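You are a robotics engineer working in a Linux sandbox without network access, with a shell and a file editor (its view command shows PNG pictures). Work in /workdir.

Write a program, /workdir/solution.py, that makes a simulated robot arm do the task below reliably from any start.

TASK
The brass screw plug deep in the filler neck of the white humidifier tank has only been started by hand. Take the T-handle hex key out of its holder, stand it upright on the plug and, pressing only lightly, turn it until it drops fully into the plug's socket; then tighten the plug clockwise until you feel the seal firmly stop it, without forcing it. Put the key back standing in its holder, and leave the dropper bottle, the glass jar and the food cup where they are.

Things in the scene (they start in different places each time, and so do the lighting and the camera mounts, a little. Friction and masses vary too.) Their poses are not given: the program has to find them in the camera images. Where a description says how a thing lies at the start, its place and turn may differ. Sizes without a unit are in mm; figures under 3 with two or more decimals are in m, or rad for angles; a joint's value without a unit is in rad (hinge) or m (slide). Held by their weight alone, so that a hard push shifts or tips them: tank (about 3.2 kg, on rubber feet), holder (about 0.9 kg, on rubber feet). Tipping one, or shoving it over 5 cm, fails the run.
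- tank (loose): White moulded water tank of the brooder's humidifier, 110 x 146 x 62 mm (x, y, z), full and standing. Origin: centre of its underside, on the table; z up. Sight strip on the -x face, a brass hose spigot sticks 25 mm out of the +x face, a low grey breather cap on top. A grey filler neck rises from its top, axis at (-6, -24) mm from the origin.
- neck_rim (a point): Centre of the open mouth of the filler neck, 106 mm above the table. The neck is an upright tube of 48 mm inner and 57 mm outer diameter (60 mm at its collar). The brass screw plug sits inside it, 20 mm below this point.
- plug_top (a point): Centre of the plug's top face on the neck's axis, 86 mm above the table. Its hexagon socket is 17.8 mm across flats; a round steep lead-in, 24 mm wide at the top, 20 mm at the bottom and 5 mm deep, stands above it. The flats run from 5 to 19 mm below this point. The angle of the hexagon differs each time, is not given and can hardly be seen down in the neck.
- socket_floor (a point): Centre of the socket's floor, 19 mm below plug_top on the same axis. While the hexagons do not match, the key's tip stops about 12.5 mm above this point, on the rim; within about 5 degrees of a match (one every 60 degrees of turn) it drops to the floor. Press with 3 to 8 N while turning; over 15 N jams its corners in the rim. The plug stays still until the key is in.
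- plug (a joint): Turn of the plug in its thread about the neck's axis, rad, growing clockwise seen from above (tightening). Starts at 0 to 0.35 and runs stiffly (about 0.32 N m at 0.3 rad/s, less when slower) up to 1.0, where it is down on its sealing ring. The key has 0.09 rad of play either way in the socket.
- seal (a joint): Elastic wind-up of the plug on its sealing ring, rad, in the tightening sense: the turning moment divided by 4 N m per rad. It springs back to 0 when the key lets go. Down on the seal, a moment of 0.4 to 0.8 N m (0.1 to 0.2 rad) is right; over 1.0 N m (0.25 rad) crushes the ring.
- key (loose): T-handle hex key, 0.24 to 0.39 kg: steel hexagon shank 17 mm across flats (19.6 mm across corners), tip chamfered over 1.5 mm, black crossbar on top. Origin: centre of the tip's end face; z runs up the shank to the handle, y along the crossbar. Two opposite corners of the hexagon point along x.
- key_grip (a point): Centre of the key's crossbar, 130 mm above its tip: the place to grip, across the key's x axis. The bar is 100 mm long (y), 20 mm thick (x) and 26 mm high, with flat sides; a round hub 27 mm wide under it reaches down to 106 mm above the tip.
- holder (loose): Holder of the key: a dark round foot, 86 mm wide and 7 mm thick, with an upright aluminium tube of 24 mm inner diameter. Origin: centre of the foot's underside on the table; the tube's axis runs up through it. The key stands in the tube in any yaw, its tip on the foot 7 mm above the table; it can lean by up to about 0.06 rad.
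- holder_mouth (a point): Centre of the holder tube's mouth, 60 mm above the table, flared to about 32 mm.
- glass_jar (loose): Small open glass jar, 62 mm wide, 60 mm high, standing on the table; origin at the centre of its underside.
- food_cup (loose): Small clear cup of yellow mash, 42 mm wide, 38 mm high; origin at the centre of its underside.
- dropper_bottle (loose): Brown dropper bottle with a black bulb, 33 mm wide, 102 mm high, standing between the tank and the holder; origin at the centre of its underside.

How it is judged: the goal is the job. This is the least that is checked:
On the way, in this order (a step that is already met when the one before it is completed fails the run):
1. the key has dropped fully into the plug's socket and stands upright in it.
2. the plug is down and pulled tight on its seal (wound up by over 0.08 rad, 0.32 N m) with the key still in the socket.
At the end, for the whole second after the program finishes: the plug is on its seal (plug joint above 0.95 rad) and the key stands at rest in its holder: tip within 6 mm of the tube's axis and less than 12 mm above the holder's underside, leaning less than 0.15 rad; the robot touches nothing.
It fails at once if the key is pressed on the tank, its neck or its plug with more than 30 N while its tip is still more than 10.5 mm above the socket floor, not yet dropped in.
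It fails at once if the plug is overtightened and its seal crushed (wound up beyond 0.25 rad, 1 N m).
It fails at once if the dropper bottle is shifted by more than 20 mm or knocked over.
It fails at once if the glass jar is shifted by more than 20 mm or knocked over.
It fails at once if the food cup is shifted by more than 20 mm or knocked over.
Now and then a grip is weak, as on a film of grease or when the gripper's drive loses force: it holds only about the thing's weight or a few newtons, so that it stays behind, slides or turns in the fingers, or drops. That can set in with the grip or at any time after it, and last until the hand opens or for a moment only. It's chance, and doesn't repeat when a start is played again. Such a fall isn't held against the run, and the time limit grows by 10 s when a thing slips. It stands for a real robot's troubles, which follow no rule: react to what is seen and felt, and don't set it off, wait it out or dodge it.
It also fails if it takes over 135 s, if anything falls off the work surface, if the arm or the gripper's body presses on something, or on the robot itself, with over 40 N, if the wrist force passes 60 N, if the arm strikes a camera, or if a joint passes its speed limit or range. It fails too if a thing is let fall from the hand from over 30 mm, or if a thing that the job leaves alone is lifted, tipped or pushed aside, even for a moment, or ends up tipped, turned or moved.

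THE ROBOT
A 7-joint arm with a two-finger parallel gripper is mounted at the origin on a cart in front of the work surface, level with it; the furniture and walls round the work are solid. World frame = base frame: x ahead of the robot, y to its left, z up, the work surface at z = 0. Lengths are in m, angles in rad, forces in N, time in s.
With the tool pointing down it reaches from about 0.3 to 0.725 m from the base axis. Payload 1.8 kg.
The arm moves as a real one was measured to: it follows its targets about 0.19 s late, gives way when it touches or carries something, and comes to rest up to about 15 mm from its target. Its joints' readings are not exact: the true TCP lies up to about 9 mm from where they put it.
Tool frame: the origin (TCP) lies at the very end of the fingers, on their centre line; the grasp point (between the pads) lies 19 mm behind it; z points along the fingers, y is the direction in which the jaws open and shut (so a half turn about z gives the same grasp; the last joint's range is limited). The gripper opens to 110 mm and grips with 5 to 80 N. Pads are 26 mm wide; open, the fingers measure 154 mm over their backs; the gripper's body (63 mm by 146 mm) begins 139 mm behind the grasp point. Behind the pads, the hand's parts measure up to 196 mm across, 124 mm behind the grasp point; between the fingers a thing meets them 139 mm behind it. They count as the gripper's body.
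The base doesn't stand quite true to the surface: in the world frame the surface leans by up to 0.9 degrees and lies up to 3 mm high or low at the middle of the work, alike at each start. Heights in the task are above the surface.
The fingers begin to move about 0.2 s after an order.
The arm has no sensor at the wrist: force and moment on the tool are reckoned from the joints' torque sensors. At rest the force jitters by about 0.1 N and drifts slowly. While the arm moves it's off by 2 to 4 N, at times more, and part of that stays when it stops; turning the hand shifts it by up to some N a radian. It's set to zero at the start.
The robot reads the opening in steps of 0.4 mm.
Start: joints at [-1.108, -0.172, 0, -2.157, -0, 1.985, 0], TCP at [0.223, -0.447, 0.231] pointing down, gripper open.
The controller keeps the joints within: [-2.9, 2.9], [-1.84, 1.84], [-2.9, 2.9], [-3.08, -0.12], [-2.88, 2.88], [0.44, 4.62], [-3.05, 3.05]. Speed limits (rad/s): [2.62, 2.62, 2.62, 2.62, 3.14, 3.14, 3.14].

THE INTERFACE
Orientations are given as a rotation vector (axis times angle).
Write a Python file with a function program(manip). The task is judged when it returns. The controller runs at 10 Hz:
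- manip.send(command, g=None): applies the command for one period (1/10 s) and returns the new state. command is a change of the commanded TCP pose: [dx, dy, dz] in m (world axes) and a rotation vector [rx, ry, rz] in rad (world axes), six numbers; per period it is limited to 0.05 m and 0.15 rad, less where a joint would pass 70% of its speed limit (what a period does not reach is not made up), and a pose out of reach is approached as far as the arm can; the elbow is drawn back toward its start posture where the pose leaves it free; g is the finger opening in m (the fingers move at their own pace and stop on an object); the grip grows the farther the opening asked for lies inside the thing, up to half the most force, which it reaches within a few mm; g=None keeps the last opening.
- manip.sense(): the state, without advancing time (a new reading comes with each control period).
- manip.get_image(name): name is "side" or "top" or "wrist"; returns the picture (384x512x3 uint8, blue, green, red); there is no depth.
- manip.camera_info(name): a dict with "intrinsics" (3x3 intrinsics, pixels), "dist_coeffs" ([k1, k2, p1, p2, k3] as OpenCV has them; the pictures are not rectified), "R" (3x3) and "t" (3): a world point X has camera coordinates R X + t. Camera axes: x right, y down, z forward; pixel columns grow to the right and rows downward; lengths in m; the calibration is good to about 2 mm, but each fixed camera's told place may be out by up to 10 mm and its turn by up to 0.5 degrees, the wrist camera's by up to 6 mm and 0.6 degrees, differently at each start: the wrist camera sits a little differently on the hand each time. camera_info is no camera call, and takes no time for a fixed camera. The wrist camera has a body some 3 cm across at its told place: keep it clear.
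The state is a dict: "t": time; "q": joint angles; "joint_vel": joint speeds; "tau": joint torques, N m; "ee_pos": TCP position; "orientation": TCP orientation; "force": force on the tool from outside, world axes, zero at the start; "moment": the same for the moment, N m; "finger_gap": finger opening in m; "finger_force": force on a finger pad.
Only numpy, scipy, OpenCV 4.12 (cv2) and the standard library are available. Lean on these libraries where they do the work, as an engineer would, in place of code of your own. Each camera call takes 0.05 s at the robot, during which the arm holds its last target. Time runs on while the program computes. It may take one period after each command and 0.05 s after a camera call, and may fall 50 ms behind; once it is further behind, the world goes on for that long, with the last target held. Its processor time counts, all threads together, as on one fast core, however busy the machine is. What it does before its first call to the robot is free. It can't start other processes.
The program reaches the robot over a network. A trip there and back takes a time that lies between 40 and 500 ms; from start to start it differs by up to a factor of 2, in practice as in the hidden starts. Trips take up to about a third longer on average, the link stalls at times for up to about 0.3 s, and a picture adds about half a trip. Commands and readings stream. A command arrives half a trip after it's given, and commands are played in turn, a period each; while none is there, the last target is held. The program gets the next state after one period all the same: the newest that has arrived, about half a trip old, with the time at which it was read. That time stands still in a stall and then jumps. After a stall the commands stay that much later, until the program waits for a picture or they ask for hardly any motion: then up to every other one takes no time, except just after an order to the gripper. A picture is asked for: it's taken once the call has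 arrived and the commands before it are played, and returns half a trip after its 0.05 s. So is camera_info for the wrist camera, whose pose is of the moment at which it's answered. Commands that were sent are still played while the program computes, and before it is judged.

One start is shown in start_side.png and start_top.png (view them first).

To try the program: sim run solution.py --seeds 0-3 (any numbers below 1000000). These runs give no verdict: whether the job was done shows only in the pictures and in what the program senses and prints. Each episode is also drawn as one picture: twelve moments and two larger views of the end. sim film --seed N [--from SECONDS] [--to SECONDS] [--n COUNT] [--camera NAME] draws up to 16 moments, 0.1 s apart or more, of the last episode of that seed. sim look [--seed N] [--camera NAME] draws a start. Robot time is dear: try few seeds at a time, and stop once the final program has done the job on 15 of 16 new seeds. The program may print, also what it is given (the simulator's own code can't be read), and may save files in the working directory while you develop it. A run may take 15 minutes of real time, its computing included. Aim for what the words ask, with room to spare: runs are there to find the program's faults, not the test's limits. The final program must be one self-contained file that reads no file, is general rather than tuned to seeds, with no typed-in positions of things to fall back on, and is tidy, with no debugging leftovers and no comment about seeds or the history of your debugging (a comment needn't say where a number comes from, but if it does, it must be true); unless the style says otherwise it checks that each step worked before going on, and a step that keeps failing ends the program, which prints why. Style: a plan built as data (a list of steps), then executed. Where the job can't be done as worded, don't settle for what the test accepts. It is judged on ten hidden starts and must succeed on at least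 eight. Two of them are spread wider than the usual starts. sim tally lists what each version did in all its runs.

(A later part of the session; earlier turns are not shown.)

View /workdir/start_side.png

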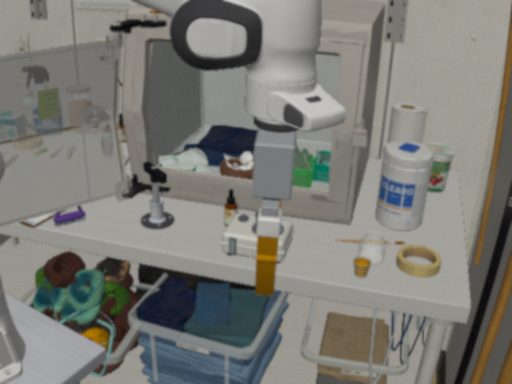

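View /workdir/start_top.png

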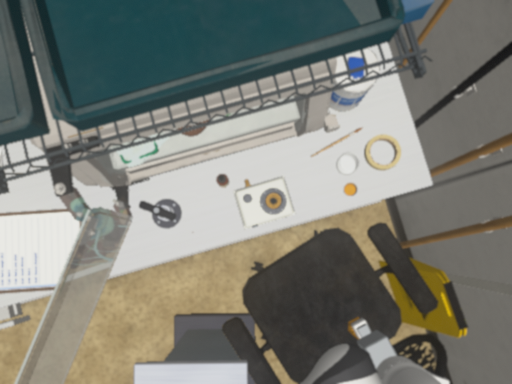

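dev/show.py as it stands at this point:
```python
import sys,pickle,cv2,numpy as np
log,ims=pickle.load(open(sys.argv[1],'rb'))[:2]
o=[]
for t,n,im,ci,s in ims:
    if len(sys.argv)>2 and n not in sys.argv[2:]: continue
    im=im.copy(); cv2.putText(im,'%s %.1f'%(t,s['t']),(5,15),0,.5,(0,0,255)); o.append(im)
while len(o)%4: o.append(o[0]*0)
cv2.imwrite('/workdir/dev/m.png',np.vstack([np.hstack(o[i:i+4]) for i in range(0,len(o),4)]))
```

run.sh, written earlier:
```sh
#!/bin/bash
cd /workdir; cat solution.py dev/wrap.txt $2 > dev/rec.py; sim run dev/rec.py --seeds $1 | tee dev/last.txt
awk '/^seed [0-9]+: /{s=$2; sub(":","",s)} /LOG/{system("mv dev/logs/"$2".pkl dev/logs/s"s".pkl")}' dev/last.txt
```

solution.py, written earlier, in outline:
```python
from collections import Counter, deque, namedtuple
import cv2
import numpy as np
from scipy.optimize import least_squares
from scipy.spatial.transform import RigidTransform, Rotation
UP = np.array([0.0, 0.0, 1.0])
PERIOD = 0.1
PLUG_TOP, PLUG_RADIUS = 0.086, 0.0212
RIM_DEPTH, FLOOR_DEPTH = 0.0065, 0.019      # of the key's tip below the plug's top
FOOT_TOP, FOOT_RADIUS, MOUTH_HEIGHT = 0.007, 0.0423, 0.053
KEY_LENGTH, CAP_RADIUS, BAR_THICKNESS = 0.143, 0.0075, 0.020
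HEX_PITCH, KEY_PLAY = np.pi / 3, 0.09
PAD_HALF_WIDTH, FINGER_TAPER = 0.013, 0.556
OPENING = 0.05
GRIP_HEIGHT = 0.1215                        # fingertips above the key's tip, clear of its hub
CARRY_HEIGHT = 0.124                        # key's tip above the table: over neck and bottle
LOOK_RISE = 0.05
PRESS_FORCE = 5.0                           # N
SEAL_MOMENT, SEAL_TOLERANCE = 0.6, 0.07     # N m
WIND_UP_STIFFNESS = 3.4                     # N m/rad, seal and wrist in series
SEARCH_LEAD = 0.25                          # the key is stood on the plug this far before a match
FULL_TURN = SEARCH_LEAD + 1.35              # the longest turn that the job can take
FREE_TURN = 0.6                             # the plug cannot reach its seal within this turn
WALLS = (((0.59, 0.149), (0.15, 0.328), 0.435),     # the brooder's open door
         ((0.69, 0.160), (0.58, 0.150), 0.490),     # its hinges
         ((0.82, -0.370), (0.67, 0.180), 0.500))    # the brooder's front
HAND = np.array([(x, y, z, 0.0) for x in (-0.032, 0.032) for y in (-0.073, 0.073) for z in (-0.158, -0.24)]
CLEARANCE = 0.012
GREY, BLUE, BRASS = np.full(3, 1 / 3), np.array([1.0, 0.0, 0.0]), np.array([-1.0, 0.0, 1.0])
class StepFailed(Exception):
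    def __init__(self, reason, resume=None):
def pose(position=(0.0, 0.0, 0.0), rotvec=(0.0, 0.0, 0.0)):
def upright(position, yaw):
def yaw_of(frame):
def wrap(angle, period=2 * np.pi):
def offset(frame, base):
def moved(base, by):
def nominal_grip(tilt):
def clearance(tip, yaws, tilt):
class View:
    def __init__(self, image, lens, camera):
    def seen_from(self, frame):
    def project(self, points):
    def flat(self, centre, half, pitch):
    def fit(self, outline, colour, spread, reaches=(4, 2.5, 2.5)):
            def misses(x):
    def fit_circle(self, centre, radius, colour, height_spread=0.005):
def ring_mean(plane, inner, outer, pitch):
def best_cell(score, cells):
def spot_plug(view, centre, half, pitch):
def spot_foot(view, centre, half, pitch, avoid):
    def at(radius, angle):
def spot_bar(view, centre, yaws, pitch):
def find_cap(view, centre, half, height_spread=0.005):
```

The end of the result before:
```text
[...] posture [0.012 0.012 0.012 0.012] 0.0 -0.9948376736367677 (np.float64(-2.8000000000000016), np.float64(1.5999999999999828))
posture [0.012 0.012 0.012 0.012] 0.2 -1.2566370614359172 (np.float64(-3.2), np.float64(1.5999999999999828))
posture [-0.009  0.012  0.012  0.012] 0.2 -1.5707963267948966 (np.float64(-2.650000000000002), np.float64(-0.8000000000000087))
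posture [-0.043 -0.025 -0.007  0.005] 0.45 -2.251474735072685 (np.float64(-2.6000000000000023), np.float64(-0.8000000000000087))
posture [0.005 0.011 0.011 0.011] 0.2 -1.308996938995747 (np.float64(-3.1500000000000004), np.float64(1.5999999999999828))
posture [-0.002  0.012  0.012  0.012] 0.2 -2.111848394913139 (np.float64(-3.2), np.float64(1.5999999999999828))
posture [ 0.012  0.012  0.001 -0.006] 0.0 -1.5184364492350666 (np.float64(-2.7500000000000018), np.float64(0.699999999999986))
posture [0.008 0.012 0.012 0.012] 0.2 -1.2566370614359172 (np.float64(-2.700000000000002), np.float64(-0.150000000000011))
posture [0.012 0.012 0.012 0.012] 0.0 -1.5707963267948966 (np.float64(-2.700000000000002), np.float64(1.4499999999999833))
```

```bash
cd /workdir; dev/run.sh 2; python3 dev/show.py dev/logs/s2.pkl
```

View /workdir/dev/m.png

```text
seed 2: ran (34.8 s, 0.4 s of it while the program computed)
  peaks (forces smoothed over 0.04 s; joint_speed as a share of its limit): {'wrist_N': 4.38, 'joint_speed': 0.23}
  printed:
    0.0 survey
    survey [ 0.577 -0.079  0.086] [ 0.661 -0.274  0.007] 1.1868238913561442 0.45932674 0.59906834 1.0320507
    posture [0.012 0.012 0.012 0.012] 0.0 -1.954768762233649 (np.float64(-2.950000000000001), np.float64(1.5999999999999828))
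    0.0 inspect the plug
    fingers [-0.0042  0.0012  0.    ] 1.0
    plug [ 0.5734 -0.0893  0.0858] 1.0
    match 0.48724818
    4.8 grip the key
    fingers [-0.      0.      0.0001] 1.0
    foot [ 0.6536 -0.2899  0.0064] 0.7833333333333333 cap-foot [0.0006 0.0024 0.1431] 1.0 -1.928588823453734
    gap 0.01773 47.16475411104838
    grip the key: the fingers closed to 17.7 mm, not on the crossbar
    16.3 grip the key
    fingers [-0. -0. -0.] 1.0
    foot [ 0.6532 -0.2902  0.0064] 0.8666666666666667 cap-foot [0.0039 0.0013 0.143 ] 1.0 -1.928588823453734
    gap 0.01773 50.53027623961608
    grip the key: the fingers closed to 17.7 mm, not on the crossbar
    23.9 grip the key
    fingers [ 0.  0. -0.] 1.0
    foot [ 0.6532 -0.2902  0.0062] 0.85 cap-foot [0.0015 0.0023 0.143 ] 1.0 -1.928588823453734
    gap 0.01773 49.20673042992348
    grip the key: the fingers closed to 17.7 mm, not on the crossbar
    Giving up.
    LOG 169325
seed 2 drawn, picture: /workdir/pics/film_4_2.png
1 run
```

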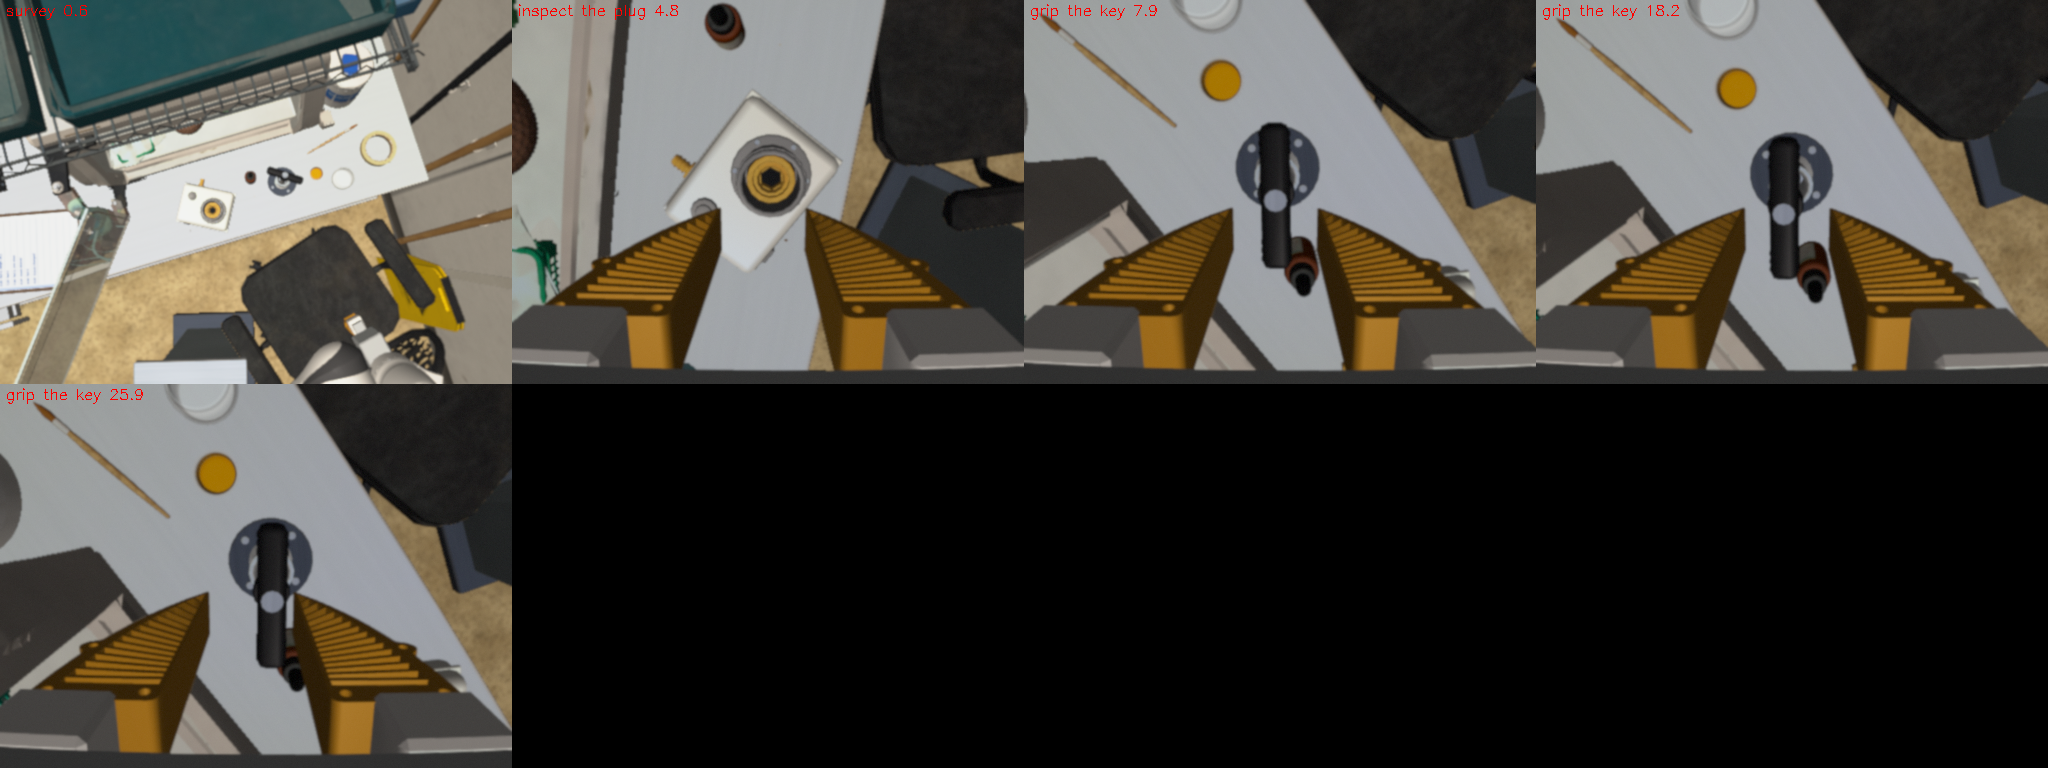

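```bash
cd /workdir; cat > dev/lg.py <<'E'
import sys,pickle; sys.path.insert(0,'/workdir')
from solution import *
np.set_printoptions(precision=1,suppress=True,linewidth=250,floatmode='fixed')
log,ims,plug,foot=pickle.load(open(f'/workdir/dev/logs/s{sys.argv[1]}.pkl','rb'))
a,b=float(sys.argv[2]),float(sys.argv[3]); n=int(sys.argv[4]) if len(sys.argv)>4 else 1
for l in [l for l in log if a<=l['t']<=b][::n]:
    k=pose(l['ee_pos'],l['orientation'])*RigidTransform.from_matrix(l['grip']); g=RigidTransform.from_matrix(l['goal'])
    f=lambda v,m='%5.1f':' '.join(m%x for x in v)
    e=offset(k,g)*1e3
    print(l['tag'][:9],'%.2f'%l['t'],'|',f(k.translation*1e3),'%.3f'%yaw_of(k),'|e',f(e[:3]),f(e[3:],'%4.0f'),'|tr',f(l['trim']*1e3,'%3.0f'),'|F',f(l['force']-l['f0'],'%4.1f'),'|M',f(l['moment'],'%5.2f'),'|%.1f %.0f'%(l['finger_gap']*1e3,l['finger_force']))
E
python3 dev/lg.py 2 7.5 27 1
```

```text
grip the  8.09 | 657.9 -279.3  54.2 -1.939 |e  -2.8  -4.6  -1.7  -19    1   14 |tr   0   0   0   0   0  -0 |F -1.6 -0.5  0.2 |M  0.01 -0.10  0.10 |50.0 0
grip the  8.19 | 657.9 -279.4  54.2 -1.939 |e  -1.8  -2.8   1.5  -19    1   10 |tr   0   0   0   0   0  -0 |F -1.3 -0.5 -0.1 |M  0.02 -0.10  0.09 |50.0 0
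grip the  8.28 | 657.9 -279.4  54.2 -1.939 |e  -0.5  -0.1   6.0  -19    0    5 |tr   0   0   0   0   0  -0 |F -1.4 -0.5  0.1 |M  0.02 -0.11  0.09 |50.0 0
grip the  8.38 | 657.8 -279.4  54.2 -1.939 |e   1.0   2.9  10.9  -19    1   -1 |tr   0   0   0   0   0  -0 |F -1.7 -0.7  0.3 |M  0.01 -0.10  0.09 |50.0 0
grip the  8.49 | 657.8 -279.3  53.9 -1.939 |e   2.3   5.7  15.2  -19    1   -6 |tr   0   0   0   0   0  -0 |F -1.1 -0.8  0.2 |M  0.03 -0.09  0.10 |50.0 0
grip the  8.59 | 657.2 -279.4  52.6 -1.940 |e   2.7   7.4  17.0  -19    2  -10 |tr   0   0   0   0   0  -0 |F -1.1 -0.8  0.1 |M  0.05 -0.13  0.11 |50.0 0
grip the  8.69 | 655.7 -280.4  50.0 -1.942 |e   1.5   7.2  15.5  -18    6  -13 |tr   0   0   0   0   0  -0 |F -1.2 -1.1  0.5 |M  0.08 -0.09  0.12 |50.0 0
grip the  8.78 | 653.5 -281.9  46.6 -1.944 |e  -0.6   5.7  12.7  -16   11  -15 |tr   0   0   0   0   0  -0 |F -0.3 -1.4 -0.3 |M  0.06 -0.12  0.12 |50.0 0
grip the  8.88 | 650.4 -284.0  42.2 -1.943 |e  -3.7   3.6  10.4  -14   17  -14 |tr   0   0   0   0   0  -0 |F  0.3 -1.0  0.1 |M  0.02 -0.08  0.05 |50.0 0
grip the  8.98 | 647.0 -286.1  38.0 -1.940 |e  -7.1   1.5   9.2  -11   23  -12 |tr   0   0   0   0   0  -0 |F  0.4 -1.0 -0.2 |M -0.02 -0.06  0.03 |50.0 0
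grip the  9.07 | 645.1 -287.6  35.2 -1.938 |e  -9.1  -0.1  10.4  -10   26  -10 |tr   0   0   0   0   0  -0 |F -0.2 -0.7  0.0 |M -0.04 -0.16  0.04 |50.0 0
grip the  9.19 | 642.0 -288.9  33.0 -1.931 |e -12.2  -1.3  12.5   -9   30   -3 |tr   0   0   0   0   0  -0 |F -0.7 -2.0 -0.3 |M  0.01 -0.07  0.14 |50.0 0
grip the  9.28 | 643.9 -289.1  32.5 -1.932 |e -10.2  -1.5  16.3   -8   26   -4 |tr   0   0   0   0   0  -0 |F -0.1 -1.7 -0.3 |M  0.08 -0.23  0.13 |50.0 0
grip the  9.37 | 644.8 -289.1  31.9 -1.932 |e  -9.4  -1.5  19.6   -8   24   -3 |tr   0   0   0   0   0  -0 |F -1.2 -1.3  0.5 |M  0.03 -0.13  0.13 |50.0 0
grip the  9.49 | 645.8 -288.7  29.1 -1.932 |e  -8.3  -1.1  19.9   -7   22   -3 |tr   0   0   0   0   0  -0 |F -1.2 -2.0  0.7 |M  0.07 -0.20  0.18 |50.0 0
grip the  9.57 | 645.4 -288.5  26.2 -1.931 |e  -8.7  -1.0  19.0   -6   23   -2 |tr   0   0   0   0   0  -0 |F -1.7 -2.2  1.0 |M  0.06 -0.13  0.19 |50.0 0
grip the  9.62 | 644.2 -288.1  24.3 -1.931 |e  -9.9  -0.5  17.7   -6   25   -2 |tr   0   0   0   0   0  -0 |F -2.0 -1.5  0.7 |M  0.07  0.02  0.14 |50.0 0
grip the  9.80 | 644.5 -287.7  15.9 -1.930 |e  -9.6  -0.1   9.3   -4   25   -2 |tr   0   0   0   0   0  -0 |F -1.6 -1.2  0.4 |M  0.03 -0.03  0.12 |50.0 0
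grip the  9.89 | 645.9 -287.6  12.2 -1.930 |e  -8.2  -0.0   5.7   -4   22   -2 |tr   0   0   0   0   0  -0 |F -1.5 -1.4 -0.9 |M -0.02 -0.16  0.14 |50.0 0
grip the  9.99 | 649.0 -288.0   9.9 -1.931 |e  -5.2  -0.4   3.3   -4   17   -3 |tr   0   0   0   0   0  -0 |F -0.5 -1.8 -0.3 |M -0.01 -0.31  0.14 |50.0 0
grip the  10.09 | 646.8 -287.1   7.6 -1.930 |e  -7.4   0.4   1.0   -3   21   -2 |tr   2   0   1   1  -5   1 |F -0.8 -1.5 -1.0 |M -0.00 -0.09  0.11 |50.0 0
grip the  10.19 | 647.4 -287.4   6.7 -1.930 |e  -6.7   0.2   0.1   -3   19   -2 |tr   3  -0   1   2 -10   1 |F -0.2 -1.8 -0.7 |M -0.03 -0.29  0.13 |50.0 0
grip the  10.28 | 646.7 -287.1   6.0 -1.930 |e  -7.4   0.5  -0.5   -2   21   -1 |tr   4  -0   1   2 -13   1 |F -0.8 -1.6 -1.1 |M -0.03 -0.15  0.13 |50.0 0
grip the  10.39 | 647.6 -287.3   6.0 -1.930 |e  -6.6   0.2  -0.5   -3   19   -1 |tr   5  -0   1   2 -15   1 |F -0.4 -1.6 -0.3 |M -0.03 -0.29  0.13 |50.0 0
grip the  10.48 | 647.1 -287.2   5.6 -1.930 |e  -7.1   0.3  -1.0   -3   20   -1 |tr   6  -0   1   2 -16   1 |F -0.9 -1.9 -1.6 |M -0.03 -0.19  0.14 |50.0 0
grip the  10.59 | 648.8 -287.6   5.8 -1.930 |e  -5.3  -0.1  -0.7   -4   16   -1 |tr   6  -0   1   3 -17   1 |F -0.6 -2.1 -0.5 |M -0.04 -0.29  0.16 |50.0 0
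grip the  10.69 | 648.6 -287.7   5.6 -1.929 |e  -5.5  -0.2  -1.0   -4   16   -0 |tr   6  -0   1   3 -17   1 |F -0.8 -1.6 -1.0 |M -0.01 -0.10  0.13 |50.0 0
grip the  10.79 | 651.4 -288.3   6.0 -1.929 |e  -2.8  -0.7  -0.5   -5   10   -1 |tr   6  -0   1   3 -18   1 |F -0.5 -2.0 -0.3 |M -0.08 -0.26  0.14 |50.0 0
grip the  10.89 | 651.0 -288.4   5.6 -1.929 |e  -3.2  -0.9  -0.9   -5   11   -0 |tr   6   0   1   4 -19   1 |F -1.0 -2.1 -1.0 |M  0.01 -0.09  0.16 |50.0 0
grip the  11.00 | 653.1 -288.8   6.0 -1.929 |e  -1.0  -1.2  -0.6   -5    6   -1 |tr   7   0   1   5 -20   1 |F -0.1 -2.4 -0.2 |M -0.02 -0.25  0.19 |50.0 0
grip the  11.09 | 652.4 -288.9   5.4 -1.929 |e  -1.7  -1.3  -1.1   -5    7   -0 |tr   6   1   1   6 -21   2 |F -0.7 -2.2 -0.9 |M  0.03 -0.05  0.16 |50.0 0
grip the  11.18 | 653.7 -288.9   5.6 -1.929 |e  -0.4  -1.4  -0.9   -5    4   -0 |tr   7   1   1   6 -21   2 |F  0.3 -1.8  0.0 |M  0.04 -0.22  0.15 |50.0 0
grip the  11.29 | 653.2 -289.0   5.2 -1.928 |e  -1.0  -1.5  -1.4   -4    5    0 |tr   7   1   2   7 -21   2 |F -0.6 -1.7 -0.2 |M  0.01 -0.02  0.11 |50.0 0
grip the  11.40 | 654.3 -289.0   5.3 -1.929 |e   0.2  -1.4  -1.3   -4    3   -1 |tr   7   1   2   7 -22   2 |F -0.3 -1.8  0.2 |M -0.01 -0.14  0.14 |50.0 0
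grip the  11.48 | 653.9 -289.1   5.0 -1.928 |e  -0.3  -1.6  -1.6   -4    3    0 |tr   6   1   2   7 -21   2 |F -0.6 -2.1 -0.4 |M  0.03 -0.06  0.16 |50.0 0
grip the  11.58 | 654.9 -289.0   5.1 -1.929 |e   0.8  -1.4  -1.4   -3    1   -1 |tr   6   1   2   7 -22   2 |F -0.2 -1.5 -0.4 |M  0.06 -0.26  0.15 |50.0 0
grip the  11.69 | 654.4 -289.2   4.8 -1.928 |e   0.3  -1.6  -1.8   -3    1    0 |tr   6   1   2   8 -21   2 |F -1.0 -2.2 -0.6 |M  0.02 -0.05  0.16 |50.0 0
grip the  11.78 | 655.4 -289.0   4.9 -1.929 |e   1.2  -1.4  -1.7   -2   -1   -0 |tr   6   2   3   8 -22   2 |F  0.3 -1.7  0.4 |M  0.07 -0.19  0.14 |50.0 0
grip the  11.89 | 655.0 -289.1   4.6 -1.928 |e   0.8  -1.6  -1.9   -2   -0    0 |tr   6   2   3   8 -21   2 |F -0.6 -1.9 -0.4 |M  0.02  0.00  0.13 |50.0 0
grip the  11.99 | 655.7 -288.9   4.7 -1.929 |e   1.6  -1.3  -1.8   -2   -2   -0 |tr   6   2   3   8 -21   2 |F -0.4 -1.7  0.5 |M  0.01  0.01  0.12 |50.0 0
grip the  12.08 | 655.5 -288.9   4.6 -1.928 |e   1.3  -1.4  -2.0   -1   -1    0 |tr   6   2   3   8 -21   2 |F -0.0 -2.0 -0.2 |M  0.02 -0.02  0.13 |50.0 0
grip the  12.20 | 656.0 -288.8   4.6 -1.929 |e   1.8  -1.2  -1.9   -1   -2   -0 |tr   6   2   3   8 -21   2 |F -0.1 -1.5  0.1 |M  0.05 -0.07  0.11 |50.0 0
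grip the  12.30 | 655.8 -288.9   4.5 -1.928 |e   1.6  -1.3  -2.0   -1   -2    0 |tr   5   2   4   8 -20   2 |F -0.2 -1.7 -0.2 |M -0.01 -0.00  0.11 |50.0 0
grip the  12.39 | 656.2 -288.6   4.6 -1.928 |e   2.1  -1.0  -1.9   -0   -3    0 |tr   5   2   4   8 -20   2 |F -0.0 -1.6  0.1 |M  0.03  0.00  0.11 |50.0 0
grip the  12.49 | 656.1 -288.7   4.5 -1.928 |e   1.9  -1.1  -2.0   -0   -3    1 |tr   5   2   4   8 -19   2 |F -0.0 -2.0 -0.2 |M -0.01  0.00  0.12 |50.0 0
grip the  12.60 | 656.3 -288.4   4.5 -1.928 |e   2.2  -0.8  -2.0    0   -4    0 |tr   5   3   4   8 -19   1 |F  0.2 -1.8 -0.1 |M  0.03 -0.11  0.12 |50.0 0
grip the  12.68 | 656.3 -288.5   4.5 -1.928 |e   2.1  -0.9  -2.0    0   -3    1 |tr   4   3   4   8 -19   1 |F -0.1 -2.0 -0.1 |M -0.00 -0.05  0.12 |50.0 0
grip the  12.78 | 656.4 -288.3   4.5 -1.928 |e   2.3  -0.7  -2.0    1   -4    1 |tr   4   3   5   8 -18   1 |F -0.2 -1.6 -0.1 |M  0.03 -0.02  0.12 |50.0 0
grip the  12.89 | 656.4 -288.4   4.5 -1.928 |e   2.2  -0.8  -2.0    1   -4    1 |tr   4   3   5   8 -18   1 |F -0.4 -1.7  0.2 |M  0.02 -0.01  0.13 |50.0 0
grip the  12.99 | 656.4 -288.2   4.5 -1.928 |e   2.3  -0.7  -2.0    1   -4    1 |tr   4   3   5   8 -17   1 |F  0.1 -1.7  0.3 |M  0.07 -0.06  0.12 |50.0 0
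grip the  13.08 | 656.4 -288.3   4.5 -1.927 |e   2.3  -0.7  -2.0    1   -4    1 |tr   3   3   5   8 -17   1 |F  0.1 -2.1 -0.2 |M  0.01 -0.04  0.12 |50.0 0
grip the  13.19 | 656.5 -288.1   4.5 -1.927 |e   2.3  -0.6  -2.0    1   -4    1 |tr   3   3   6   8 -17   1 |F -0.2 -1.9  0.0 |M  0.06 -0.05  0.14 |50.0 0
grip the  13.29 | 656.4 -288.1   4.5 -1.927 |e   2.3  -0.6  -2.0    1   -4    1 |tr   3   3   6   8 -16   1 |F -0.3 -1.8  0.3 |M  0.01 -0.00  0.14 |50.0 0
grip the  13.39 | 656.5 -288.1   4.6 -1.927 |e   2.4  -0.5  -2.0    1   -4    1 |tr   3   3   6   8 -16   0 |F -0.2 -1.8  0.4 |M  0.07 -0.03  0.15 |50.0 0
grip the  13.50 | 656.5 -288.1   4.6 -1.927 |e   2.3  -0.6  -2.0    1   -4    1 |tr   2   3   6   7 -15   0 |F -0.4 -2.0  0.3 |M  0.03 -0.03  0.16 |50.0 0
grip the  13.58 | 656.6 -288.0   4.7 -1.927 |e   2.4  -0.5  -1.8    1   -4    1 |tr   2   3   6   7 -15   0 |F -0.4 -1.9  0.2 |M  0.08 -0.06  0.15 |50.0 0
grip the  13.68 | 656.6 -288.1   4.8 -1.927 |e   2.5  -0.5  -1.7    1   -4    1 |tr   2   3   7   7 -14   0 |F -0.2 -1.9  0.1 |M  0.01 -0.05  0.12 |50.0 0
grip the  13.78 | 656.7 -288.1   5.0 -1.927 |e   2.6  -0.5  -1.5    1   -5    1 |tr   2   3   7   7 -14  -0 |F  0.1 -1.6 -0.2 |M  0.06 -0.06  0.13 |50.0 0
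grip the  13.88 | 656.8 -288.2   5.2 -1.927 |e   2.6  -0.6  -1.3    1   -5    1 |tr   1   3   7   7 -13  -0 |F  0.3 -1.9 -0.1 |M  0.01 -0.07  0.12 |50.0 0
grip the  13.99 | 656.9 -288.2   5.5 -1.927 |e   2.8  -0.6  -1.0    1   -5    1 |tr   1   3   7   7 -13  -0 |F  0.1 -1.5 -0.4 |M  0.01 -0.07  0.12 |50.0 0
grip the  14.09 | 657.0 -288.2   5.7 -1.927 |e   2.9  -0.7  -0.8    1   -6    1 |tr   1   4   7   7 -12  -1 |F  0.1 -2.0 -0.4 |M -0.01 -0.07  0.13 |50.0 0
grip the  14.20 | 657.1 -288.2   5.9 -1.927 |e   2.9  -0.7  -0.6    1   -6    1 |tr   0   4   7   7 -11  -1 |F  0.1 -1.8 -0.4 |M  0.01 -0.05  0.11 |50.0 0
grip the  14.29 | 657.1 -288.2   6.1 -1.927 |e   3.0  -0.7  -0.4    0   -6    1 |tr  -0   4   7   7 -11  -1 |F  0.2 -1.9 -0.7 |M -0.02 -0.10  0.11 |50.0 0
grip the  14.38 | 657.2 -288.3   6.2 -1.927 |e   3.0  -0.7  -0.3    0   -6    1 |tr  -0   4   7   7 -10  -1 |F  0.3 -1.7 -0.3 |M  0.01 -0.09  0.11 |50.0 0
grip the  14.48 | 657.1 -288.3   6.3 -1.927 |e   3.0  -0.7  -0.3    0   -6    1 |tr  -1   4   7   7  -9  -1 |F  0.3 -1.6 -0.5 |M -0.01 -0.09  0.10 |50.0 0
grip the  14.59 | 657.2 -288.3   6.4 -1.928 |e   3.1  -0.7  -0.2    0   -6    1 |tr  -1   4   7   7  -9  -1 |F  0.3 -1.3 -0.4 |M  0.01 -0.05  0.09 |50.0 0
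grip the  14.69 | 657.1 -288.2   6.4 -1.928 |e   3.0  -0.7  -0.2    0   -6    1 |tr  -1   4   7   7  -9  -1 |F  0.5 -1.4 -0.6 |M -0.01 -0.08  0.09 |50.0 0
grip the  14.79 | 657.2 -288.3   6.5 -1.928 |e   3.0  -0.7  -0.0    0   -6    1 |tr  -1   4   7   7  -9  -1 |F  0.1 -1.5 -0.5 |M  0.01 -0.06  0.09 |50.0 0
grip the  14.89 | 657.0 -288.2   6.4 -1.928 |e   2.9  -0.6  -0.1    0   -6    1 |tr  -1   4   7   7  -9  -1 |F  0.3 -1.2 -0.7 |M -0.01 -0.07  0.08 |50.0 0
grip the  14.98 | 657.1 -288.2   6.6 -1.928 |e   3.0  -0.7   0.0    0   -6    1 |tr  -1   4   7   7  -9  -1 |F  0.3 -1.2 -0.3 |M  0.00 -0.08  0.07 |50.0 0
grip the  15.07 | 657.1 -288.2   6.6 -1.928 |e   3.0  -0.7   0.1    0   -7    1 |tr  -1   4   7   7  -9  -1 |F  0.1 -1.0 -0.4 |M -0.00 -0.05  0.08 |49.2 0
grip the  15.19 | 657.0 -288.2   6.8 -1.928 |e   2.9  -0.6   0.2    0   -6    1 |tr  -1   4   7   7  -9  -1 |F -2.1 -0.4  0.1 |M  0.34  0.69  0.11 |17.7 47
grip the  15.28 | 656.3 -287.9   6.9 -1.928 |e   2.2  -0.3   0.3    1   -5    1 |tr  -1   4   7   7  -9  -1 |F -0.6 -1.0 -0.2 |M  0.08  0.21  0.09 |17.7 47
grip the  15.38 | 656.3 -287.9   6.8 -1.928 |e   2.2  -0.3   0.3    1   -5    1 |tr  -1   4   7   7  -9  -1 |F -0.5 -0.8 -0.1 |M  0.08  0.21  0.09 |17.7 47
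grip the  15.50 | 656.3 -287.8   6.9 -1.928 |e   2.2  -0.3   0.3    1   -5    1 |tr  -1   4   7   7  -9  -1 |F -0.6 -0.8  0.2 |M  0.08  0.21  0.08 |17.7 47
grip the  15.59 | 656.3 -287.8   6.9 -1.928 |e   2.2  -0.3   0.3    1   -5    1 |tr  -1   4   7   7  -9  -1 |F -0.6 -0.9  0.1 |M  0.08  0.22  0.07 |17.7 47
grip the  15.70 | 656.3 -287.9   6.9 -1.928 |e   2.2  -0.3   0.4    1   -5    0 |tr  -1   4   7   7  -9  -1 |F -0.4 -0.9  0.1 |M  0.07  0.21  0.07 |17.7 47
grip the  15.79 | 656.3 -287.8   6.9 -1.928 |e   2.2  -0.3   0.3    1   -5    1 |tr  -1   4   7   7  -9  -1 |F -0.6 -1.0  0.2 |M  0.08  0.21  0.08 |17.7 47
grip the  15.89 | 656.3 -287.9   6.9 -1.928 |e   2.2  -0.3   0.4    1   -5    1 |tr  -1   4   7   7  -9  -1 |F  0.4 -1.3  6.9 |M -0.07 -0.22  0.06 |20.9 5
grip the  15.99 | 657.1 -288.2   8.7 -1.928 |e   3.0  -0.6   2.2   -0   -7    1 |tr  -1   4   7   7  -9  -1 |F -0.9 -0.9  0.5 |M  0.02  0.07  0.08 |44.9 0
grip the  16.09 | 657.0 -288.1   8.7 -1.928 |e   2.9  -0.6   2.1    0   -7    1 |tr  -1   4   7   7  -9  -1 |F -0.6 -0.9  0.4 |M -0.00 -0.02  0.08 |49.2 0
grip the  16.18 | 657.0 -288.2   8.7 -1.928 |e   2.9  -0.6   2.1   -0   -7    1 |tr  -1   4   7   7  -9  -1 |F -0.4 -1.1  0.4 |M  0.00 -0.02  0.08 |50.0 0
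grip the  16.27 | 656.9 -288.1   8.6 -1.928 |e   2.8  -0.6   2.1    0   -7    0 |tr  -1   4   7   7  -9  -1 |F -0.5 -1.2  0.4 |M  0.01 -0.03  0.08 |50.0 0
grip the  16.38 | 657.0 -288.1   8.7 -1.928 |e   2.8  -0.6  -1.2    0   -7    1 |tr  -1   4   7   7  -9  -1 |F -0.6 -1.0  0.4 |M  0.00 -0.04  0.09 |50.0 0
grip the  16.48 | 657.0 -288.2   8.7 -1.928 |e   2.8  -0.6 -10.4   -0   -7    1 |tr  -1   4   7   7  -9  -1 |F -0.2 -1.0  0.2 |M -0.00 -0.03  0.08 |50.0 0
grip the  16.58 | 657.0 -288.2   8.7 -1.928 |e   2.8  -0.6 -22.8    0   -7    1 |tr  -1   4   7   7  -9  -1 |F -0.4 -1.0  0.4 |M -0.00 -0.03  0.09 |50.0 0
grip the  16.69 | 657.0 -288.2   8.6 -1.928 |e   2.8  -0.6 -35.3   -0   -7    1 |tr  -1   4   7   7  -9  -1 |F -0.3 -1.2  0.4 |M -0.01 -0.03  0.08 |50.0 0
grip the  16.79 | 657.0 -288.2   8.8 -1.928 |e   2.9  -0.6 -44.3   -0   -7    1 |tr  -1   4   7   7  -9  -1 |F -0.3 -1.1 -0.2 |M -0.00 -0.02  0.09 |50.0 0
grip the  16.79 | 657.0 -288.2   8.8 -1.928 |e   2.9  -0.6 -47.7   -0   -7    1 |tr  -1   4   7   7  -9  -1 |F -0.3 -1.1 -0.2 |M -0.00 -0.02  0.09 |50.0 0
grip the  16.99 | 657.1 -288.2  17.1 -1.928 |e   3.1  -0.0 -39.4   -1   -9    1 |tr  -1   4   7   7  -9  -1 |F -0.2 -1.5 -2.0 |M -0.04 -0.11  0.10 |50.0 0
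grip the  17.08 | 656.7 -287.9  27.4 -1.928 |e   3.0   1.4 -29.1   -1  -10    1 |tr  -1   4   7   7  -9  -1 |F -0.6 -0.9 -1.0 |M -0.02 -0.10  0.10 |50.0 0
grip the  17.18 | 657.1 -288.2  39.4 -1.928 |e   3.5   1.8 -17.0   -2  -13    1 |tr  -1   4   7   7  -9  -1 |F -1.4 -1.2 -0.7 |M -0.05 -0.18  0.12 |50.0 0
grip the  17.29 | 656.8 -288.0  49.2 -1.928 |e   3.2   2.0  -7.2   -3  -14    1 |tr  -1   4   7   7  -9  -1 |F -0.7 -1.1 -0.8 |M -0.03 -0.12  0.11 |50.0 0
grip the  17.38 | 656.6 -287.8  54.9 -1.928 |e   3.0   2.1  -1.5   -3  -14    1 |tr  -1   4   7   7  -9  -1 |F -1.2 -0.9 -0.1 |M -0.02 -0.10  0.11 |50.0 0
grip the  17.48 | 656.7 -287.9  57.6 -1.928 |e   3.1   2.0   1.2   -3  -15    1 |tr  -1   4   7   7  -9  -1 |F -0.6 -1.2 -1.2 |M -0.06 -0.17  0.10 |50.0 0
grip the  17.58 | 656.5 -287.8  58.0 -1.928 |e   2.9   2.1   1.5   -3  -14    1 |tr  -1   4   7   7  -9  -1 |F -0.6 -1.4 -1.7 |M -0.04 -0.17  0.11 |50.0 0
grip the  17.69 | 656.1 -287.7  57.9 -1.928 |e   2.6   2.3   1.5   -2  -13    1 |tr  -1   4   7   7  -9  -1 |F -0.5 -1.4 -1.5 |M -0.05 -0.14  0.10 |50.0 0
grip the  17.79 | 656.1 -287.7  57.9 -1.928 |e   2.5   2.3   1.4   -2  -13    1 |tr  -1   4   7   7  -9  -1 |F -0.6 -1.3 -1.4 |M -0.04 -0.14  0.11 |50.0 0
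grip the  18.43 | 656.0 -287.6  57.9 -1.928 |e   2.2   2.3   2.9   -2  -13    1 |tr  -1   4   7   7  -9  -1 |F -0.5 -1.2 -1.2 |M -0.04 -0.14  0.10 |50.0 0
grip the  18.53 | 656.0 -287.6  57.9 -1.928 |e   1.5   2.0   6.9   -2  -13    1 |tr  -1   4   7   7  -9  -1 |F -0.5 -1.3 -1.4 |M -0.05 -0.14  0.10 |50.0 0
grip the  18.62 | 656.0 -287.6  57.9 -1.928 |e   0.7   1.8  12.4   -2  -13    1 |tr  -1   4   7   7  -9  -1 |F -0.6 -1.3 -1.4 |M -0.04 -0.14  0.10 |50.0 0
grip the  18.71 | 656.0 -287.6  57.9 -1.928 |e  -0.2   1.6  17.9   -2  -13    1 |tr  -1   4   7   7  -9  -1 |F -0.4 -1.0 -1.3 |M -0.05 -0.13  0.09 |50.0 0
grip the  18.83 | 656.0 -287.6  57.9 -1.928 |e  -0.8   1.4  22.0   -2  -13    1 |tr  -1   4   7   7  -9  -1 |F -0.5 -1.3 -1.2 |M -0.04 -0.14  0.10 |50.0 0
grip the  18.93 | 655.9 -287.6  57.7 -1.928 |e  -1.2   1.3  23.3   -2  -13    1 |tr  -1   4   7   7  -9  -1 |F -0.4 -1.3 -0.8 |M -0.04 -0.13  0.10 |50.0 0
grip the  18.97 | 655.8 -287.5  57.4 -1.928 |e  -1.3   1.4  23.7   -2  -12    1 |tr  -1   4   7   7  -9  -1 |F -0.5 -0.8 -0.8 |M -0.06 -0.15  0.09 |50.0 0
grip the  18.97 | 655.8 -287.5  57.4 -1.928 |e  -1.3   1.4  25.6   -2  -12    1 |tr  -1   4   7   7  -9  -1 |F -0.5 -0.8 -0.8 |M -0.06 -0.15  0.09 |50.0 0
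grip the  19.23 | 650.4 -285.1  46.8 -1.928 |e  -6.7   3.8  18.1    5    3    1 |tr  -1   4   7   7  -9  -1 |F -0.3 -0.7 -0.4 |M -0.05 -0.09  0.05 |50.0 0
grip the  19.33 | 648.5 -284.3  42.5 -1.928 |e  -8.6   4.6  17.8    7    9    1 |tr  -1   4   7   7  -9  -1 |F -0.2 -0.8 -0.4 |M -0.03 -0.06  0.07 |50.0 0
grip the  19.43 | 647.4 -283.8  40.2 -1.928 |e  -9.7   5.2  19.8    9   12    1 |tr  -1   4   7   7  -9  -1 |F  0.3 -1.0 -0.2 |M -0.05 -0.12  0.05 |50.0 0
grip the  19.52 | 646.6 -283.5  39.2 -1.928 |e -10.5   5.4  23.1    9   13    1 |tr  -1   4   7   7  -9  -1 |F -0.3 -0.6 -0.6 |M -0.01  0.01  0.04 |50.0 0
grip the  19.63 | 648.5 -284.3  38.8 -1.928 |e  -8.6   4.6  26.7    8   10    1 |tr  -1   4   7   7  -9  -1 |F -0.8 -0.8  0.5 |M -0.07 -0.14  0.08 |50.0 0
grip the  19.73 | 647.7 -283.9  36.9 -1.928 |e  -9.4   5.0  27.8    8   11    1 |tr  -1   4   7   7  -9  -1 |F -1.2 -1.2 -0.2 |M  0.02  0.00  0.11 |50.0 0
grip the  19.83 | 649.1 -284.6  34.1 -1.928 |e  -8.0   4.4  27.0    7    9    0 |tr  -1   4   7   7  -9  -1 |F  0.0 -1.4  0.4 |M -0.10 -0.21  0.08 |50.0 0
grip the  19.93 | 647.3 -283.8  29.5 -1.928 |e  -9.8   5.1  23.1    9   12    0 |tr  -1   4   7   7  -9  -1 |F -0.7 -0.7 -0.6 |M -0.00  0.03  0.06 |50.0 0
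grip the  20.03 | 648.9 -284.5  25.1 -1.928 |e  -8.3   4.5  18.7    8   10    0 |tr  -1   4   7   7  -9  -1 |F -0.1 -1.2 -0.3 |M -0.14 -0.27  0.07 |50.0 0
grip the  20.12 | 647.0 -283.7  20.7 -1.929 |e -10.1   5.3  14.3    9   13    0 |tr  -1   4   7   7  -9  -1 |F -1.6 -1.0 -1.2 |M  0.00 -0.04  0.12 |50.0 0
grip the  20.23 | 648.7 -284.4  17.0 -1.929 |e  -8.4   4.5  10.6    8   10   -0 |tr  -1   4   7   7  -9  -1 |F -0.5 -1.1 -0.8 |M -0.13 -0.31  0.10 |50.0 0
grip the  20.34 | 647.2 -283.8  14.1 -1.929 |e  -9.9   5.2   7.7    9   13   -0 |tr   2   3   6   4 -12  -1 |F -1.8 -1.2 -1.2 |M  0.01 -0.05  0.12 |50.0 0
grip the  20.43 | 648.7 -284.4  13.4 -1.929 |e  -8.4   4.5   7.0    8   10   -0 |tr   4   1   4   2 -15  -1 |F -0.9 -1.4 -0.6 |M -0.08 -0.23  0.12 |50.0 0
grip the  20.53 | 648.1 -284.2  12.7 -1.929 |e  -9.0   4.8   6.3    8   11   -0 |tr   5   1   3   1 -17  -1 |F -1.0 -1.1 -1.4 |M -0.01 -0.07  0.12 |50.0 0
grip the  20.61 | 649.3 -284.6  12.9 -1.929 |e  -7.8   4.3   6.5    7    9   -0 |tr   6   0   3   0 -18  -1 |F -0.5 -1.2 -0.4 |M -0.09 -0.26  0.10 |50.0 0
grip the  20.73 | 649.1 -284.6  12.4 -1.929 |e  -8.0   4.4   6.0    7    9   -0 |tr   6   0   2   0 -18  -1 |F -1.7 -1.2 -1.4 |M -0.00 -0.08  0.12 |50.0 0
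grip the  20.84 | 650.8 -285.3  12.3 -1.929 |e  -6.3   3.6   5.9    6    6   -0 |tr   7  -0   2  -0 -18  -1 |F -0.9 -1.4 -0.8 |M -0.07 -0.19  0.12 |50.0 0
grip the  20.93 | 650.8 -285.3  11.8 -1.929 |e  -6.3   3.6   5.3    6    6   -0 |tr   6  -0   1   0 -17  -1 |F -1.5 -0.6 -0.8 |M -0.02 -0.06  0.10 |50.0 0
grip the  21.03 | 653.0 -286.3  10.8 -1.929 |e  -4.1   2.6   4.4    4    2   -0 |tr   7  -0   1  -0 -18  -1 |F -0.7 -0.4 -0.9 |M -0.08 -0.11  0.05 |50.0 0
grip the  21.12 | 652.7 -286.2   9.6 -1.929 |e  -4.4   2.8   3.2    5    3   -0 |tr   7  -1   1  -1 -17  -1 |F -1.1 -0.2 -0.9 |M -0.06 -0.05  0.03 |50.0 0
grip the  21.23 | 654.3 -286.9   8.5 -1.929 |e  -2.8   2.1   2.1    3    0   -1 |tr   8  -1   1  -1 -18  -1 |F -1.7 -0.4 -0.5 |M -0.04 -0.07  0.08 |50.0 0
grip the  21.33 | 654.0 -286.8   7.8 -1.929 |e  -3.1   2.1   1.4    4    1   -1 |tr   8  -1   1  -2 -18  -1 |F -1.4 -0.4 -0.7 |M -0.03 -0.06  0.07 |50.0 0
grip the  21.44 | 654.8 -287.1   7.5 -1.929 |e  -2.4   1.8   1.1    3   -0   -1 |tr   9  -2   1  -2 -18  -1 |F -0.5 -0.8 -0.8 |M -0.10 -0.19  0.06 |50.0 0
grip the  21.52 | 654.7 -287.0   7.3 -1.929 |e  -2.4   1.9   0.9    3   -0   -1 |tr   9  -2   1  -3 -18  -1 |F -1.1 -0.6 -0.6 |M -0.05 -0.08  0.07 |50.0 0
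grip the  21.62 | 655.4 -287.3   7.2 -1.929 |e  -1.7   1.6   0.7    3   -2   -1 |tr   9  -2   1  -3 -18  -0 |F -0.8 -0.8 -0.6 |M -0.06 -0.10  0.08 |50.0 0
grip the  21.73 | 655.3 -287.3   6.8 -1.929 |e  -1.8   1.6   0.4    3   -1   -1 |tr   9  -2   1  -3 -17  -0 |F -0.8 -0.8 -0.7 |M -0.03 -0.06  0.09 |50.0 0
grip the  21.83 | 655.9 -287.5   6.6 -1.929 |e  -1.2   1.4   0.2    2   -2   -1 |tr   9  -2   1  -3 -17  -0 |F -0.2 -1.3 -0.6 |M -0.07 -0.16  0.09 |50.0 0
grip the  21.93 | 655.8 -287.5   6.3 -1.929 |e  -1.3   1.4  -0.1    2   -2   -1 |tr   9  -2   0  -3 -17  -0 |F -0.8 -1.3 -0.7 |M  0.00 -0.04  0.11 |50.0 0
grip the  22.04 | 656.3 -287.7   6.3 -1.929 |e  -0.8   1.2  -0.1    2   -3   -1 |tr   9  -2   1  -4 -16  -0 |F -0.6 -1.6 -0.9 |M -0.02 -0.10  0.12 |50.0 0
grip the  22.12 | 656.2 -287.7   6.2 -1.929 |e  -0.9   1.2  -0.3    2   -3   -1 |tr   9  -2   1  -4 -16  -0 |F -0.4 -1.4 -0.6 |M -0.03 -0.09  0.11 |50.0 0
grip the  22.23 | 656.5 -287.8   6.2 -1.929 |e  -0.6   1.2  -0.2    2   -3   -1 |tr   9  -2   1  -4 -16  -0 |F -0.4 -1.4 -0.4 |M -0.04 -0.11  0.10 |50.0 0
grip the  22.32 | 656.4 -287.8   6.1 -1.929 |e  -0.7   1.2  -0.4    2   -3   -1 |tr   9  -2   1  -4 -16  -0 |F -0.6 -1.4 -0.4 |M -0.04 -0.08  0.10 |50.0 0
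grip the  22.43 | 656.7 -287.9   6.1 -1.929 |e  -0.4   1.0  -0.4    2   -3   -1 |tr   9  -2   1  -4 -16  -0 |F -0.6 -1.7 -0.5 |M -0.02 -0.07  0.13 |50.0 0
grip the  22.53 | 656.6 -287.9   5.9 -1.929 |e  -0.5   1.0  -0.6    2   -3   -1 |tr   9  -2   1  -4 -16  -0 |F -0.5 -1.9 -0.7 |M -0.02 -0.12  0.14 |50.0 0
grip the  22.64 | 656.6 -287.9   5.7 -1.929 |e  -0.6   1.0  -0.7    2   -3   -1 |tr   9  -2   1  -4 -16  -0 |F -0.7 -1.8 -0.6 |M -0.00 -0.10  0.15 |35.9 0
grip the  22.73 | 657.4 -288.3   6.2 -1.929 |e   0.3   0.7  -0.2    1   -4   -1 |tr   9  -2   1  -4 -16  -0 |F -0.3 -1.8 -1.4 |M -0.06 -0.15  0.13 |17.7 50
grip the  22.83 | 657.5 -288.3   6.2 -1.929 |e   0.3   0.6  -0.2    1   -4   -1 |tr   9  -2   1  -4 -16  -0 |F -0.9 -1.6  0.1 |M  0.03  0.01  0.13 |17.7 51
grip the  22.91 | 657.4 -288.3   6.2 -1.929 |e   0.3   0.6  -0.2    1   -4   -1 |tr   9  -2   1  -4 -16  -0 |F -0.9 -1.7  0.6 |M  0.05  0.02  0.14 |17.7 51
grip the  23.02 | 657.5 -288.3   6.2 -1.929 |e   0.3   0.6  -0.2    1   -4   -1 |tr   9  -2   1  -4 -16  -0 |F -0.6 -1.6  0.7 |M  0.04  0.01  0.14 |17.7 51
grip the  23.14 | 657.4 -288.3   6.2 -1.929 |e   0.3   0.6  -0.2    1   -4   -1 |tr   9  -2   1  -4 -16  -0 |F -0.8 -1.7  0.6 |M  0.04  0.01  0.13 |17.7 51
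grip the  23.23 | 657.4 -288.3   6.2 -1.929 |e   0.3   0.6  -0.2    1   -4   -1 |tr   9  -2   1  -4 -16  -0 |F -0.6 -1.6  0.6 |M  0.04  0.01  0.14 |17.7 51
grip the  23.32 | 657.4 -288.3   6.2 -1.929 |e   0.3   0.6  -0.2    1   -4   -1 |tr   9  -2   1  -4 -16  -0 |F -0.7 -1.7  0.5 |M  0.04  0.01  0.13 |17.7 51
grip the  23.43 | 657.4 -288.3   6.2 -1.929 |e   0.3   0.7  -0.2    1   -4   -1 |tr   9  -2   1  -4 -16  -0 |F -0.7 -1.8  0.5 |M  0.04  0.01  0.15 |17.7 51
grip the  23.54 | 659.3 -289.1   7.9 -1.929 |e   2.1  -0.2   1.5   -1   -8   -1 |tr   9  -2   1  -4 -16  -0 |F  1.0 -1.9  1.4 |M -0.17 -0.43  0.09 |32.3 0
grip the  23.63 | 659.9 -289.4   8.5 -1.929 |e   2.8  -0.5   2.1   -1   -9   -1 |tr   9  -2   1  -4 -16  -0 |F -2.0 -0.5 -0.3 |M  0.08  0.19  0.10 |47.3 0
grip the  23.72 | 659.6 -289.2   7.6 -1.929 |e   2.4  -0.3   1.2   -1   -8   -1 |tr   9  -2   1  -4 -16  -0 |F -1.5 -1.1  0.1 |M  0.05  0.06  0.13 |49.6 0
grip the  23.82 | 659.1 -289.0   6.5 -1.929 |e   2.0  -0.1   0.0    0   -6   -1 |tr   9  -2   1  -4 -16  -0 |F -1.0 -1.5  0.9 |M  0.03 -0.01  0.14 |50.0 0
grip the  23.93 | 658.9 -289.0   6.1 -1.929 |e   1.8  -0.0  -0.4    0   -6   -1 |tr   9  -2   1  -4 -16  -0 |F -1.0 -1.4  0.9 |M  0.05  0.01  0.12 |50.0 0
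grip the  24.03 | 658.9 -288.9   6.0 -1.929 |e   1.8   0.0  -3.8    0   -6   -1 |tr   9  -2   1  -4 -16  -0 |F -0.8 -1.1  1.0 |M  0.04 -0.00  0.12 |50.0 0
grip the  24.13 | 658.9 -288.9   6.0 -1.929 |e   1.8  -0.0 -13.0    0   -6   -1 |tr   9  -2   1  -4 -16  -0 |F -0.8 -1.3  1.1 |M  0.03 -0.00  0.12 |50.0 0
grip the  24.23 | 658.9 -289.0   6.0 -1.929 |e   1.8  -0.0 -25.4    0   -6   -1 |tr   9  -2   1  -4 -16  -0 |F -0.6 -1.3  1.1 |M  0.04  0.01  0.10 |50.0 0
grip the  24.34 | 658.8 -288.9   6.0 -1.929 |e   1.7  -0.0 -38.0    0   -6   -1 |tr   9  -2   1  -4 -16  -0 |F -0.7 -1.4  1.1 |M  0.03  0.00  0.12 |50.0 0
grip the  24.43 | 658.9 -288.9   6.0 -1.929 |e   1.8   0.0 -47.1    0   -6   -1 |tr   9  -2   1  -4 -16  -0 |F -0.8 -1.2  1.2 |M  0.04  0.00  0.11 |50.0 0
grip the  24.54 | 660.1 -289.5   7.2 -1.929 |e   3.0  -0.6 -49.3   -1   -8   -1 |tr   9  -2   1  -4 -16  -0 |F -1.0 -1.2  0.6 |M  0.05  0.05  0.12 |50.0 0
grip the  24.63 | 663.7 -291.1  11.3 -1.929 |e   7.6  -1.8 -45.1   -3  -14   -1 |tr   9  -2   1  -4 -16  -0 |F -0.8 -1.6 -0.0 |M  0.03 -0.01  0.14 |50.0 0
grip the  24.73 | 666.6 -292.4  19.6 -1.929 |e  12.5  -2.5 -36.9   -5  -18   -1 |tr   9  -2   1  -4 -16  -0 |F -1.2 -2.2 -1.0 |M  0.03 -0.10  0.18 |50.0 0
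grip the  24.83 | 668.5 -293.1  30.7 -1.929 |e  15.4  -2.9 -25.7   -6  -20   -1 |tr   9  -2   1  -4 -16  -0 |F -1.0 -1.6 -0.2 |M  0.00 -0.08  0.15 |50.0 0
grip the  24.94 | 669.7 -293.6  42.8 -1.929 |e  16.5  -3.4 -13.6   -7  -22   -1 |tr   9  -2   1  -4 -16  -0 |F -0.0 -1.8  0.2 |M  0.02 -0.03  0.14 |50.0 0
grip the  25.03 | 670.2 -293.8  49.7 -1.929 |e  17.1  -3.6  -6.7   -8  -24   -0 |tr   9  -2   1  -4 -16  -0 |F -0.4 -1.6 -0.1 |M -0.02 -0.10  0.12 |50.0 0
grip the  25.13 | 670.1 -293.8  52.5 -1.929 |e  17.0  -3.6  -4.0   -8  -25   -0 |tr   9  -2   1  -4 -16  -0 |F -0.3 -1.2 -0.3 |M -0.02 -0.07  0.09 |50.0 0
grip the  25.23 | 669.7 -293.6  52.4 -1.929 |e  16.6  -3.4  -4.0   -8  -24   -0 |tr   9  -2   1  -4 -16  -0 |F -0.3 -1.1 -1.1 |M -0.02 -0.06  0.09 |50.0 0
grip the  25.32 | 669.6 -293.6  52.4 -1.929 |e  16.5  -3.4  -4.0   -8  -24   -0 |tr   9  -2   1  -4 -16  -0 |F -0.4 -1.2 -1.5 |M -0.04 -0.09  0.09 |50.0 0
grip the  26.03 | 669.6 -293.5  52.4 -1.929 |e  16.3  -3.5  -2.5   -8  -24   -0 |tr   9  -2   1  -4 -16  -0 |F -0.1 -1.2 -1.2 |M -0.02 -0.08  0.09 |50.0 0
grip the  26.14 | 669.6 -293.5  52.4 -1.929 |e  16.0  -3.9   1.6   -8  -24   -0 |tr   9  -2   1  -4 -16  -0 |F -0.3 -1.2 -1.1 |M -0.03 -0.08  0.09 |50.0 0
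grip the  26.25 | 669.6 -293.5  52.4 -1.929 |e  15.6  -4.5   7.1   -8  -24   -0 |tr   9  -2   1  -4 -16  -0 |F -0.2 -1.3 -1.1 |M -0.02 -0.09  0.10 |50.0 0
grip the  26.35 | 669.6 -293.6  52.4 -1.929 |e  15.2  -5.1  12.7   -8  -24   -0 |tr   9  -2   1  -4 -16  -0 |F -0.2 -1.4 -1.1 |M -0.03 -0.09  0.10 |50.0 0
grip the  26.44 | 669.4 -293.5  52.3 -1.929 |e  14.8  -5.5  16.6   -7  -24   -0 |tr   9  -2   1  -4 -16  -0 |F -0.2 -1.3 -0.9 |M -0.03 -0.10  0.10 |50.0 0
grip the  26.52 | 668.5 -293.1  51.3 -1.929 |e  13.8  -5.2  17.1   -7  -22   -0 |tr   9  -2   1  -4 -16  -0 |F -0.2 -1.8 -1.0 |M -0.02 -0.13  0.13 |50.0 0
grip the  26.65 | 665.3 -291.7  47.9 -1.929 |e  10.5  -3.8  14.4   -4  -16   -0 |tr   9  -2   1  -4 -16  -0 |F -1.0 -2.7 -0.1 |M  0.04 -0.10  0.22 |50.0 0
grip the  26.75 | 661.3 -289.9  43.8 -1.929 |e   6.6  -2.0  12.2   -0   -8   -0 |tr   9  -2   1  -4 -16  -0 |F -0.8 -3.0  0.0 |M  0.06 -0.08  0.23 |50.0 0
grip the  26.85 | 657.8 -288.3  39.5 -1.929 |e   3.1  -0.5  11.1    3   -1   -0 |tr   9  -2   1  -4 -16  -0 |F -1.1 -2.5  1.4 |M  0.10  0.02  0.21 |50.0 0
grip the  26.95 | 656.5 -287.8  36.2 -1.929 |e   1.7   0.1  11.7    4    2   -1 |tr   9  -2   1  -4 -16  -0 |F -1.4 -1.8  0.6 |M  0.08  0.03  0.17 |50.0 0
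```

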